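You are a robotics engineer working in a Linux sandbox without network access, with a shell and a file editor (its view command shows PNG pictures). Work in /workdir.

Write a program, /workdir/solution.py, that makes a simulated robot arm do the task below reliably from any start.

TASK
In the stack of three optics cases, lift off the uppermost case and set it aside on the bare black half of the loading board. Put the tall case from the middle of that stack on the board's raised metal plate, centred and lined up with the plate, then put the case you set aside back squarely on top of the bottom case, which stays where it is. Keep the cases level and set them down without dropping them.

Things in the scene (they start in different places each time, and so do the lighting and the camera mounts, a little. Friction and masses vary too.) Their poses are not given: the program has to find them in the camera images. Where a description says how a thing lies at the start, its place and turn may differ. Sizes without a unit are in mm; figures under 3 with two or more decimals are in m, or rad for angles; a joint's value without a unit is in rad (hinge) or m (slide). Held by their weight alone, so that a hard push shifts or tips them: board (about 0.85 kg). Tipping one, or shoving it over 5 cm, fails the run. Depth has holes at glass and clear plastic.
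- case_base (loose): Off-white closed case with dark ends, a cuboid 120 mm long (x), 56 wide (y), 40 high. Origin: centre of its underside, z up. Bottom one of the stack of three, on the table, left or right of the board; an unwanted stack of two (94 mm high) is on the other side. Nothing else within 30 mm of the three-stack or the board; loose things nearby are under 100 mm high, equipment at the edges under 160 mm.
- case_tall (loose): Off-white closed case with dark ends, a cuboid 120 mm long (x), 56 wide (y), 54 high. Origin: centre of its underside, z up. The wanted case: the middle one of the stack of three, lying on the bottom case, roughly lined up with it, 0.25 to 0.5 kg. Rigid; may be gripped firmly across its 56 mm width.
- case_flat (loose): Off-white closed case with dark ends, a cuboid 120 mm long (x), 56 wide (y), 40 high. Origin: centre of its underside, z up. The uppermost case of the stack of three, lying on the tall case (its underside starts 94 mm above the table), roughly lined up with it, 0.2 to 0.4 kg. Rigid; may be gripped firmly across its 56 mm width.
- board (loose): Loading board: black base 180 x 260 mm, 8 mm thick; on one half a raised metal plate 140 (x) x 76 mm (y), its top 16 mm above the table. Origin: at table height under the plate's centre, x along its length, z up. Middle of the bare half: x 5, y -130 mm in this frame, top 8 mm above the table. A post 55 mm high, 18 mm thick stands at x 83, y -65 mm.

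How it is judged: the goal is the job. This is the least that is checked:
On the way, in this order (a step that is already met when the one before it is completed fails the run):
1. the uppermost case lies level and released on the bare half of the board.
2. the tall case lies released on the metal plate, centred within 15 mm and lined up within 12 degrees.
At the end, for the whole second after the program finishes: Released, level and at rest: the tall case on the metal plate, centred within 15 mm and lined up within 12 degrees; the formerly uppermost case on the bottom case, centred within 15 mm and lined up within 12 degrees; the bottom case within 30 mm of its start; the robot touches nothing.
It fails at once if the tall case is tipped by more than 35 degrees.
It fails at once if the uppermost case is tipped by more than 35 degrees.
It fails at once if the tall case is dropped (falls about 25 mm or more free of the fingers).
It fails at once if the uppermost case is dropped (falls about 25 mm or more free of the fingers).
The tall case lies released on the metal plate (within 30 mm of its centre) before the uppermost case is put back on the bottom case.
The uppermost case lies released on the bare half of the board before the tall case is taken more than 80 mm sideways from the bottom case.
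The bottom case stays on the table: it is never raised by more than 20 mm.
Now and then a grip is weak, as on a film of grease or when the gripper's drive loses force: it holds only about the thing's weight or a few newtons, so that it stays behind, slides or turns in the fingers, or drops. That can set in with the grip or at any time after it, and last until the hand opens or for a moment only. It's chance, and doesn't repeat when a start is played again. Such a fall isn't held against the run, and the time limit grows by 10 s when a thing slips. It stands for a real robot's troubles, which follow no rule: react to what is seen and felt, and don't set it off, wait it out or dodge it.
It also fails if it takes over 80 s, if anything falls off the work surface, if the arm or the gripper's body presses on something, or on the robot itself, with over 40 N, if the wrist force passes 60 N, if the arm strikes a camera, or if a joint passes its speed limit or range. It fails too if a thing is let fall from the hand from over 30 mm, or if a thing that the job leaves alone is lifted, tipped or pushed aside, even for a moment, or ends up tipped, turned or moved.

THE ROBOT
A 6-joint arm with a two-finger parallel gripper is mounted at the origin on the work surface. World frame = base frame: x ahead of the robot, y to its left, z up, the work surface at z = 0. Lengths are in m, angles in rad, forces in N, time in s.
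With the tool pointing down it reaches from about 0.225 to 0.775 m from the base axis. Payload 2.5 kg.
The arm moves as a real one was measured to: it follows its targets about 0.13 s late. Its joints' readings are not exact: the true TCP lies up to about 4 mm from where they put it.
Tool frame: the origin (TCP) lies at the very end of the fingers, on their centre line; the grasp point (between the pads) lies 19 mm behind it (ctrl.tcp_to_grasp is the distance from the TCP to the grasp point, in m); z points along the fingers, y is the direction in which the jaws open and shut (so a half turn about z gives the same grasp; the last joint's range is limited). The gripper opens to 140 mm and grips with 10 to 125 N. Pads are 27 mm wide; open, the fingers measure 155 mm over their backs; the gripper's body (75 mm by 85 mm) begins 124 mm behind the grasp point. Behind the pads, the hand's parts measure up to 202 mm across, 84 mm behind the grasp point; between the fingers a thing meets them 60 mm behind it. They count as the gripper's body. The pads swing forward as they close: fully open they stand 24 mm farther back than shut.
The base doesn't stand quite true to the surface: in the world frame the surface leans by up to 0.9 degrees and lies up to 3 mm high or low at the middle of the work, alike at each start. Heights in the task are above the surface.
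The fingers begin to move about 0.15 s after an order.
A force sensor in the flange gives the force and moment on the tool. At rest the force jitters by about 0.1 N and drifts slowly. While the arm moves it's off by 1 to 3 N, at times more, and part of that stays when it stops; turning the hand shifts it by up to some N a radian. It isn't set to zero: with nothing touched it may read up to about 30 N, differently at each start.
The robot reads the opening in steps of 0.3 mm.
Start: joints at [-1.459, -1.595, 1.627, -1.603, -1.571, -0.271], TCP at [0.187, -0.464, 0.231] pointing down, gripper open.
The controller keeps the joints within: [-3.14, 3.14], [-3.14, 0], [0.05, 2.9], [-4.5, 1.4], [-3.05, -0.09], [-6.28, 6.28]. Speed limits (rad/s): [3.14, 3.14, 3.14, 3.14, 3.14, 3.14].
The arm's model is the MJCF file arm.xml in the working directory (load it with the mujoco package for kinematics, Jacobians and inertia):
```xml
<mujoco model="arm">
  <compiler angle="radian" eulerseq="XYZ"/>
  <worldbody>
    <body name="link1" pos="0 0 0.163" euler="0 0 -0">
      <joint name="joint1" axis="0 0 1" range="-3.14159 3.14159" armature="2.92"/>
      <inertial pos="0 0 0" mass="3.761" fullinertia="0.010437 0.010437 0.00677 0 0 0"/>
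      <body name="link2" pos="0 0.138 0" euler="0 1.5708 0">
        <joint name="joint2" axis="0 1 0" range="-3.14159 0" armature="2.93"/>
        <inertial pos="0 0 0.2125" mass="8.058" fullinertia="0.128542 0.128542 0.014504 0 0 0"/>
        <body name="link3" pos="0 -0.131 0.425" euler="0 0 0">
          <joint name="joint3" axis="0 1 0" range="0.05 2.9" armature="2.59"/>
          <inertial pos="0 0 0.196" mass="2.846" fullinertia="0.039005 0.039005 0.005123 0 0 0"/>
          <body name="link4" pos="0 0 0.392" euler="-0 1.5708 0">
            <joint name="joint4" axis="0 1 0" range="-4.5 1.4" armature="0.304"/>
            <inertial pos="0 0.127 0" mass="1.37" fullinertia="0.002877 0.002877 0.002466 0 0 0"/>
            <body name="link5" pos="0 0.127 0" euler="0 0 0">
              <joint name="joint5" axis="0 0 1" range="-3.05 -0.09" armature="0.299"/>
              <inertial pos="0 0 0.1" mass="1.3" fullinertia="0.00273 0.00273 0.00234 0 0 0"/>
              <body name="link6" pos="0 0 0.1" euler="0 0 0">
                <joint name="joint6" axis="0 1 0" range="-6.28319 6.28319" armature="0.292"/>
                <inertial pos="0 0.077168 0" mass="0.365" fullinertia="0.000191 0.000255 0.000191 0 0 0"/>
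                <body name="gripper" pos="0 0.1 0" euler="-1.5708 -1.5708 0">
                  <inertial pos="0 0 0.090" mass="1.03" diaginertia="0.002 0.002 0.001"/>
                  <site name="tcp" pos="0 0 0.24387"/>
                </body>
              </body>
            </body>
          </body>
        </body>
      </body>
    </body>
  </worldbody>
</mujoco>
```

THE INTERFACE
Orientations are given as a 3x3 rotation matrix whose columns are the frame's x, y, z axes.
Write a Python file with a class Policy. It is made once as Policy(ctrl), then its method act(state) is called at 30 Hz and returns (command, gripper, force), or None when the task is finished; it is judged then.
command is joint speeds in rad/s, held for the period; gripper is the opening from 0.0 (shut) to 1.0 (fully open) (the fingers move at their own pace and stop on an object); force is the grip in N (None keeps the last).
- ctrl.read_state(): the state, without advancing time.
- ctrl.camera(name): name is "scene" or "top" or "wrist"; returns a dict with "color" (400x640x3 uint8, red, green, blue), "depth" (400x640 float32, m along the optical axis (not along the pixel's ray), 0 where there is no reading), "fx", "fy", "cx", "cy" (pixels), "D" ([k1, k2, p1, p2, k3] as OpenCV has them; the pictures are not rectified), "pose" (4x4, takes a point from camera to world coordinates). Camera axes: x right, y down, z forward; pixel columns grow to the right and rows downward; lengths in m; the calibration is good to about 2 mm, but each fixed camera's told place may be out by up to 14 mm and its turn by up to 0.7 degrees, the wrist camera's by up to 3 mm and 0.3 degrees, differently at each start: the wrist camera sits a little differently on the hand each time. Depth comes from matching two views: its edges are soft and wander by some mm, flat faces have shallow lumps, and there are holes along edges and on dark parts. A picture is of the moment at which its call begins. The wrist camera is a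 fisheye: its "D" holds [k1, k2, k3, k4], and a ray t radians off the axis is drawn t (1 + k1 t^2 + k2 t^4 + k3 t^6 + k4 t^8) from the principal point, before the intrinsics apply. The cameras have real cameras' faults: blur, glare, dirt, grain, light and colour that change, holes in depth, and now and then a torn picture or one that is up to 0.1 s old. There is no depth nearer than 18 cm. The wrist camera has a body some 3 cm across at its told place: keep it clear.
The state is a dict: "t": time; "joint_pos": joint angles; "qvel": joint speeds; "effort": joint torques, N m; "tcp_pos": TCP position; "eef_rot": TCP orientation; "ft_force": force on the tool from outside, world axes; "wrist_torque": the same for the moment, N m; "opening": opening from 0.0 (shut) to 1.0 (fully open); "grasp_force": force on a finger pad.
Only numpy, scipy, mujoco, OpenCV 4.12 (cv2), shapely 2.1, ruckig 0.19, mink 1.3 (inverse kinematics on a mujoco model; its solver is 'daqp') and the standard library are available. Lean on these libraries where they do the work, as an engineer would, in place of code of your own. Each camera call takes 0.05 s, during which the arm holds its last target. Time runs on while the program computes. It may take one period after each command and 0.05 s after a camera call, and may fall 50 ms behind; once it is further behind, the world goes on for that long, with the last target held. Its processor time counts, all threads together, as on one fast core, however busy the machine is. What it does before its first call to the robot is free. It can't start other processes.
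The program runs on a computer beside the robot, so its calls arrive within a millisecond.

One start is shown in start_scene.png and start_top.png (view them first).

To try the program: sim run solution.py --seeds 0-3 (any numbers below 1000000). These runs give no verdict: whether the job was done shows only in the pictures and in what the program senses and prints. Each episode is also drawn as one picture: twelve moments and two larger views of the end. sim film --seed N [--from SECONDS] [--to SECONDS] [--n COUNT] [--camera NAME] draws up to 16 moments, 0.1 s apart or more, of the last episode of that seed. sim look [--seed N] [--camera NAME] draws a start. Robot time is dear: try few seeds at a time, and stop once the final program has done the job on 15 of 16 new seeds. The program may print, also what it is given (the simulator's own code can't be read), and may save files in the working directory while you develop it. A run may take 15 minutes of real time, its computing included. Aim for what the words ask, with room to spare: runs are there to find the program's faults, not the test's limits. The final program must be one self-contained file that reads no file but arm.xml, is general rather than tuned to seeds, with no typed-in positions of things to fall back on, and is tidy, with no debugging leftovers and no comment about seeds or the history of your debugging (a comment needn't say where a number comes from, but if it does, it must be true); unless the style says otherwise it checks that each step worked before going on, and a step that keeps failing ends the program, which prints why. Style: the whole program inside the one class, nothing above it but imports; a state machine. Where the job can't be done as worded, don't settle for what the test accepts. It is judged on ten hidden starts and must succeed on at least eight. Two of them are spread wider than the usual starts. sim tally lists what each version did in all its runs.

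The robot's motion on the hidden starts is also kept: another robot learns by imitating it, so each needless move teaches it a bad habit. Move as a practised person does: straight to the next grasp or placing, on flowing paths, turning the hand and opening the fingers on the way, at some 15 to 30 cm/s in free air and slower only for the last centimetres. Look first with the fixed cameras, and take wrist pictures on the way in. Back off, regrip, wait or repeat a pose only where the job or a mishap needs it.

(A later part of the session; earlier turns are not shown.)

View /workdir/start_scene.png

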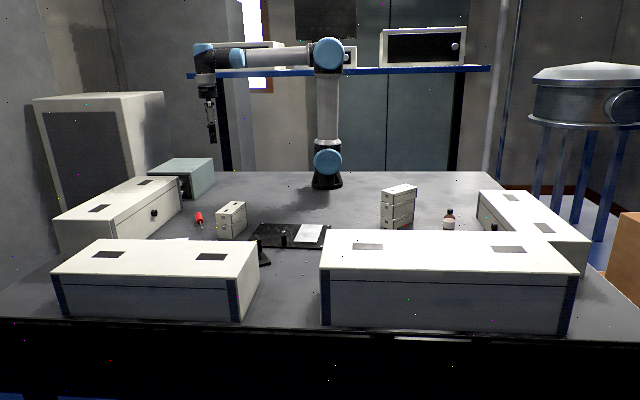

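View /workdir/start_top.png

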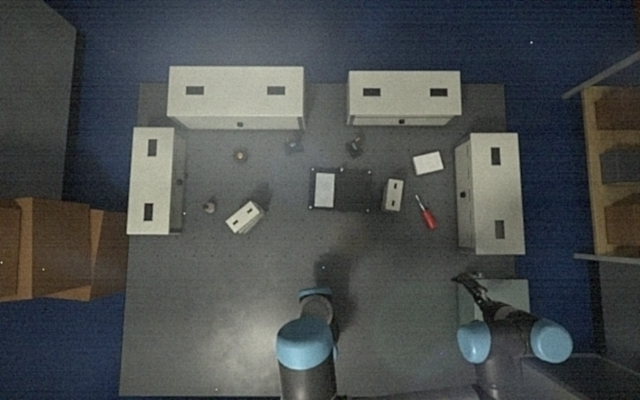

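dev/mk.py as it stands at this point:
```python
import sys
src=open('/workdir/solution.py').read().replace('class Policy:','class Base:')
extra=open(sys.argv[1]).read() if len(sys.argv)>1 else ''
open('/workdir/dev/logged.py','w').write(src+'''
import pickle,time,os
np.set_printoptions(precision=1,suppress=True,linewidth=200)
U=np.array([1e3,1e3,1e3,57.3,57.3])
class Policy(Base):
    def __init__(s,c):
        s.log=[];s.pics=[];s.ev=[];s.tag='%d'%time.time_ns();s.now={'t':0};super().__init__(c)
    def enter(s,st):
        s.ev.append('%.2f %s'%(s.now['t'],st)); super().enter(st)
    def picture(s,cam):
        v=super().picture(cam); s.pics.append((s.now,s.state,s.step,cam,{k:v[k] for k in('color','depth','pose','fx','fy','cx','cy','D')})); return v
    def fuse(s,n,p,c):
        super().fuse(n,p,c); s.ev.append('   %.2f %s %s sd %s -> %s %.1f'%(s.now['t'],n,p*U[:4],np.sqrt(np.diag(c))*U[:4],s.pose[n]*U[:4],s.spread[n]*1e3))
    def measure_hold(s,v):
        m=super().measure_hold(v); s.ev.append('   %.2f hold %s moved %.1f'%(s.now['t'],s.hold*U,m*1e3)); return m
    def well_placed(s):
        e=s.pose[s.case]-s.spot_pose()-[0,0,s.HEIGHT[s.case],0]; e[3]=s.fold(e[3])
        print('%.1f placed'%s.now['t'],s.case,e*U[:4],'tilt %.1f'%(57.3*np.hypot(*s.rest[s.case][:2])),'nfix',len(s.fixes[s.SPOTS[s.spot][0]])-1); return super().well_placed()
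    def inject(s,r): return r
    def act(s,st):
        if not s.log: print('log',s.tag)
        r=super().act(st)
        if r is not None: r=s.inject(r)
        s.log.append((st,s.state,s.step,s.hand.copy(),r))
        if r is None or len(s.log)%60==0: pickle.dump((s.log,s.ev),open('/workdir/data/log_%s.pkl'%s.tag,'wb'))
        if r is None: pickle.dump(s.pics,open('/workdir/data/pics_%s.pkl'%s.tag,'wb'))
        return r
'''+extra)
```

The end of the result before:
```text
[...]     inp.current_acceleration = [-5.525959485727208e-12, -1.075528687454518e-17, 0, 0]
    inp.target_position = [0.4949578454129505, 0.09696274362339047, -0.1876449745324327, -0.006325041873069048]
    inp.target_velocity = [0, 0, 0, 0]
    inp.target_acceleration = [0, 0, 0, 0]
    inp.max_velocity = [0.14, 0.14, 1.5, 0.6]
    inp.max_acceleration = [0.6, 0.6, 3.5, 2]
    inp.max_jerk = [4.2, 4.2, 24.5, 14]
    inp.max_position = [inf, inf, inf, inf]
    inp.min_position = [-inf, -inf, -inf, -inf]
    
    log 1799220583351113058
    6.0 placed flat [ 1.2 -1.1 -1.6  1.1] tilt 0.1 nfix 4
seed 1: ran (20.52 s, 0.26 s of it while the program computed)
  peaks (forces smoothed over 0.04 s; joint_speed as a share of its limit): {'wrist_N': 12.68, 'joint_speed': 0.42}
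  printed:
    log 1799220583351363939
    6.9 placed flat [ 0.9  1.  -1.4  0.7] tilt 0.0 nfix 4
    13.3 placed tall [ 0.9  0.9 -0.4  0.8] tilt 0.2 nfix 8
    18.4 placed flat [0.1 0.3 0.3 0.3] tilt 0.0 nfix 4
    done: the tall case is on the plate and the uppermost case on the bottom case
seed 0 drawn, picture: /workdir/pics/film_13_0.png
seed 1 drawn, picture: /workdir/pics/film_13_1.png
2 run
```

View /workdir/pics/film_13_1.png

```bash
cd /workdir; cat > dev/plot.py <<'E'
import sys,pickle,numpy as np,cv2
log,ev=pickle.load(open('/workdir/data/log_%s.pkl'%sys.argv[1],'rb'))
if len(sys.argv)>2: print('\n'.join(ev))
t=np.array([l[0]['t'] for l in log]);p=np.array([l[0]['tcp_pos'] for l in log]);h=np.array([l[3] for l in log])
f=np.array([l[0]['ft_force'] for l in log]);f-=f[0]
v=np.gradient(p,t,axis=0)
rows=[('z act/cmd',[p[:,2],h[:,2]],0,.24),('vxy, vz',[np.hypot(v[:,0],v[:,1]),v[:,2]],-.2,.35),('yaw,pitch',[h[:,3],h[:,4]*5],-3.2,3.2),('F z,x,y',[f[:,2],f[:,0],f[:,1]],-12,25),('gap mm, grasp N',[[l[0]['opening']*140 for l in log],[l[0]['grasp_force'] for l in log]],0,100)]
W,H=1700,220;im=np.full((H*len(rows),W,3),255,'u1');X=t/t[-1]*(W-10)
for i in range(1,len(log)):
    if log[i][1]!=log[i-1][1]: cv2.line(im,(int(X[i]),0),(int(X[i]),len(im)),(210,210,210));cv2.putText(im,log[i][1][:4]+'%.1f'%t[i],(int(X[i]),30+12*(i%5)),0,.35,(0,0,0))
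for k,(n,ys,a,b) in enumerate(rows):
    cv2.putText(im,n+' %g..%g'%(a,b),(5,k*H+14),0,.5,(0,0,0));y0=int(k*H+H*b/(b-a));cv2.line(im,(0,y0),(W,y0),(180,180,180))
    for y,c in zip(ys,[(200,0,0),(0,0,220),(0,160,0)]): cv2.polylines(im,[np.c_[X,k*H+H*(b-np.clip(y,a,b))/(b-a)].astype('i4')],False,c,1,cv2.LINE_AA)
cv2.imwrite('/workdir/pics/plot.png',im)
E
python dev/plot.py 1799220583351363939 v
```

View /workdir/pics/plot.png

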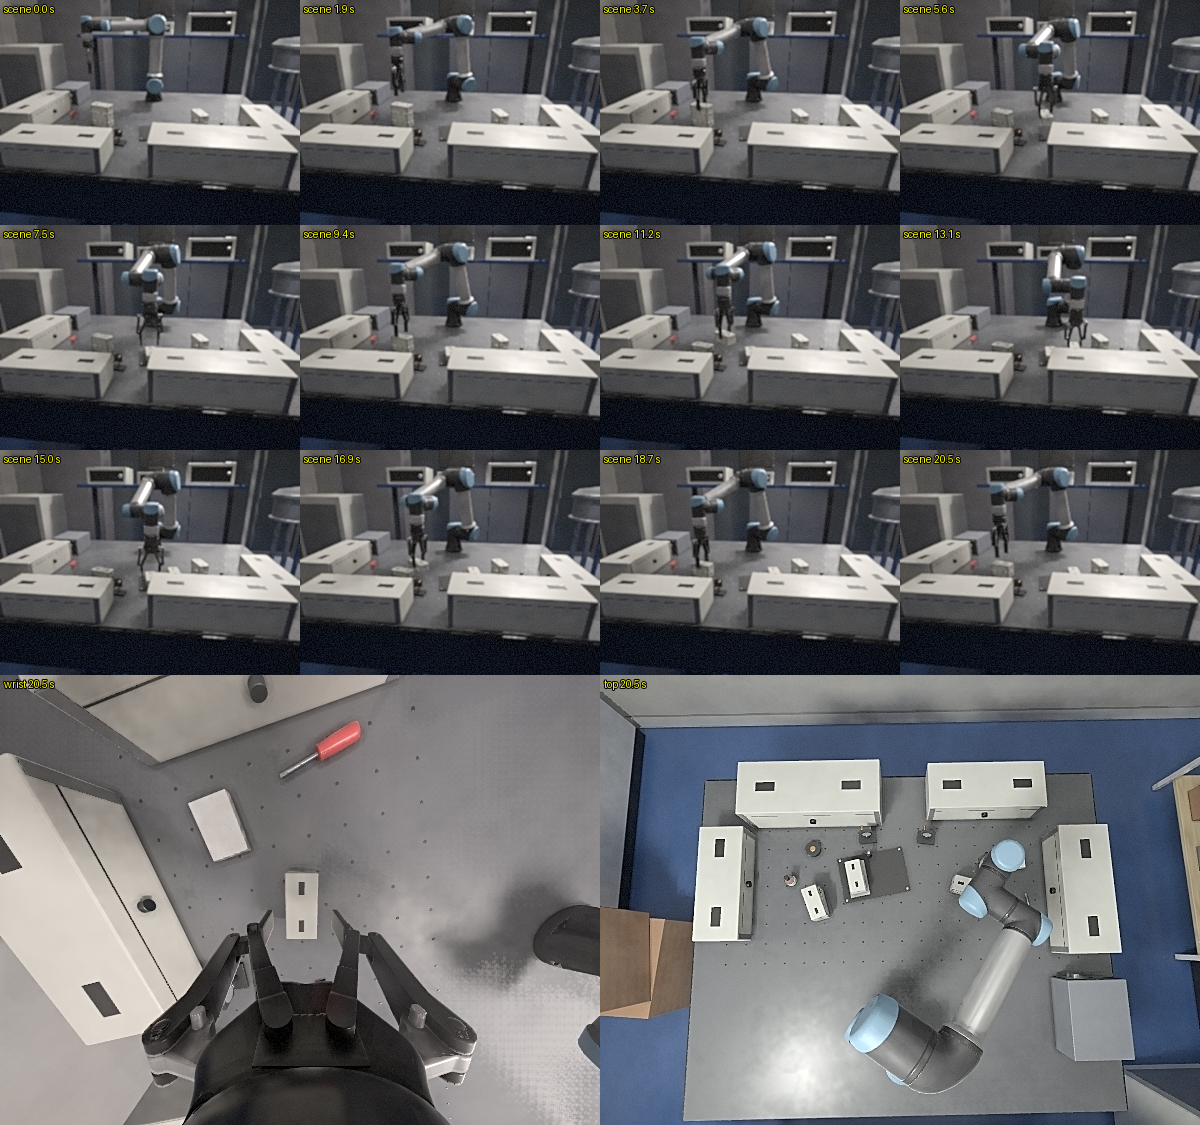

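```text
0.00 survey
   0.00 flat [ 561.8 -235.6  125.3   71. ] sd [20.  20.  20.  19.1] -> [ 561.8 -235.6  125.3   71. ] 20.0
   0.00 board [611.1 187.9  12.2  10. ] sd [20.  20.  20.  19.1] -> [611.1 187.9  12.2  10. ] 20.0
   0.00 tall [ 561.8 -235.6   85.3   71. ] sd [8.  8.  8.  7.6] -> [ 561.8 -235.6   85.3   71. ] 8.0
   0.00 base [ 561.8 -235.6   31.3   71. ] sd [8.  8.  8.  7.6] -> [ 561.8 -235.6   31.3   71. ] 8.0
0.00 approach
   2.24 flat [ 576.3 -254.3  133.    73.1] sd [4.3 3.3 1.7 1.8] -> [ 576.2 -254.2  133.    73.1] 5.0
   2.79 flat [ 576.6 -254.2  132.6   72.5] sd [1.6 2.  1.3 1.5] -> [ 576.6 -254.1  132.7   72.7] 1.5
   2.79 board [625.9 169.4  19.7  10. ] sd [7.  7.  7.  6.7] -> [625.9 169.4  19.7  10. ] 7.0
   2.79 tall [ 576.6 -254.1   92.7   72.7] sd [8.  8.  8.  7.6] -> [ 576.6 -254.1   92.7   72.7] 8.0
   2.79 base [ 576.6 -254.1   38.7   72.7] sd [8.  8.  8.  7.6] -> [ 576.6 -254.1   38.7   72.7] 8.0
3.34 grip
   3.64 hold [ 0.3  1.5 30.8 -0.6  0.2] moved 0.5
3.64 lift
   3.99 hold [ 0.3  1.5 30.8 -0.6  0.2] moved 1.9
3.99 carry
   4.84 hold [ 0.3  3.7 28.  -1.   0.2] moved 2.8
   5.16 hold [ 0.3  3.7 28.  -1.   0.2] moved 0.1
   5.16 board [625.9 169.1  16.   10. ] sd [5.8 6.7 4.1 2.5] -> [625.9 169.1  16.9  10. ] 5.3
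   5.38 hold [ 0.3  3.7 28.  -1.   0.2] moved 0.1
   5.38 board [626.  168.8  15.7  10. ] sd [4.7 6.1 4.3 2.2] -> [625.8 168.8  16.3  10. ] 4.1
   5.76 hold [ 0.3  3.7 28.  -1.   0.2] moved 0.0
   5.76 board [625.8 168.8  15.5  10. ] sd [3.3 3.6 4.5 1.7] -> [625.7 168.7  16.1  10. ] 2.8
5.97 set_down
6.64 release
   6.64 flat [ 653.1   41.6   46.6 -170. ] sd [10.  10.  10.   9.6] -> [ 653.1   41.6   46.6 -170. ] 10.0
   6.88 board [623.7 168.4  15.5  10. ] sd [2.6 2.6 2.6 1.5] -> [625.  168.4  16.   10.1] 1.9
   6.88 flat [ 653.5   42.3   46.6 -169.2] sd [2.5 2.5 2.5 2.4] -> [ 653.5   42.3   46.6 -169.2] 2.5
6.88 approach
   8.19 tall [ 576.8 -255.4   92.2   70.4] sd [2.9 6.5 2.7 2.2] -> [ 576.8 -255.    92.3   70.5] 5.0
   8.57 tall [ 578.1 -256.6   92.5   70. ] sd [2.  4.9 1.6 1.7] -> [ 577.8 -256.2   92.5   70.3] 3.4
   8.82 tall [ 578.2 -255.4   92.7   71. ] sd [1.5 2.5 1.2 1.6] -> [ 578.  -255.7   92.6   70.5] 2.1
9.57 grip
   9.88 hold [ 0.   3.5 35.6 -1.   0.2] moved 0.6
9.88 lift
   10.22 hold [ 0.   3.5 35.6 -1.   0.2] moved 1.4
10.22 carry
   11.54 hold [ 0.2  3.8 33.2 -1.   0.2] moved 2.4
   11.54 base [ 577.3 -252.9   38.1   73.3] sd [4.9 7.2 3.9 2.6] -> [ 577.2 -253.3   38.2   73.3] 5.5
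   11.82 hold [ 0.2  3.8 33.2 -1.   0.2] moved 0.1
   11.82 board [624.8 169.1  15.7  10.1] sd [2.8 5.9 2.6 1.6] -> [624.9 168.5  15.9  10.1] 1.7
   12.04 hold [ 0.2  3.8 33.2 -1.   0.2] moved 0.0
   12.04 board [624.6 170.2  15.4  10.1] sd [2.1 5.2 2.  1.3] -> [624.8 168.7  15.7  10.1] 1.6
   12.43 hold [ 0.2  3.8 33.2 -1.   0.2] moved 0.1
   12.43 board [624.6 169.6  15.2  10.1] sd [1.2 2.7 3.2 0.9] -> [624.7 168.9  15.7  10.1] 1.2
12.61 set_down
13.11 release
   13.11 tall [ 624.6  168.9   69.1 -169.9] sd [10.  10.  10.   9.6] -> [ 624.6  168.9   69.1 -169.9] 10.0
   13.34 board [622.9 168.6  15.2  10.1] sd [1.2 1.1 1.  0.6] -> [624.2 168.8  15.5  10.2] 0.8
   13.34 tall [ 625.   169.7   69.1 -169.1] sd [2.5 2.5 2.5 2.4] -> [ 625.   169.7   69.1 -169.1] 2.5
13.34 approach
   13.69 flat [ 652.6   43.9   46.3 -169.5] sd [3.  3.  3.3 2.9] -> [ 653.1   43.    46.5 -169.4] 1.9
   14.44 flat [ 652.8   43.7   46.4 -168.4] sd [2.  4.8 1.7 1.7] -> [ 653.    43.2   46.4 -168.9] 1.8
   14.69 flat [ 653.    42.8   46.4 -168.9] sd [1.5 2.5 3.2 1.4] -> [ 653.    43.    46.4 -168.9] 1.3
15.04 grip
   15.34 hold [ 0.2  3.  30.7 -0.8 -0.5] moved 0.8
15.34 lift
   15.69 hold [ 0.2  3.  30.7 -0.8 -0.5] moved 0.0
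15.69 carry
   16.54 hold [ 0.2  3.  30.7 -0.8 -0.5] moved 0.1
   16.54 base [ 577.7 -253.7   38.2   73.3] sd [3.8 6.9 3.5 2.5] -> [ 577.5 -253.5   38.2   73.3] 4.3
   16.86 hold [ 0.2  3.  30.7 -0.8 -0.5] moved 0.0
   16.86 base [ 578.5 -254.2   38.4   73.1] sd [2.7 6.2 2.5 2.2] -> [ 578.  -253.9   38.3   73.2] 3.4
   17.07 hold [ 0.2  3.  30.7 -0.8 -0.5] moved 0.1
   17.07 base [ 578.9 -253.9   38.5   73.8] sd [2.4 5.4 2.  2.7] -> [ 578.4 -254.1   38.4   73.4] 2.8
   17.46 hold [ 0.2  3.  30.7 -0.8 -0.5] moved 0.2
17.64 set_down
18.14 release
   18.14 flat [ 578.3 -254.    78.6 -106.6] sd [10.  10.  10.   9.6] -> [ 578.3 -254.    78.6 -106.6] 10.0
   18.38 flat [ 578.5 -253.7   78.7 -106.3] sd [2.5 2.5 2.5 2.4] -> [ 578.5 -253.7   78.7 -106.3] 2.5
18.38 retreat
19.23 done
```

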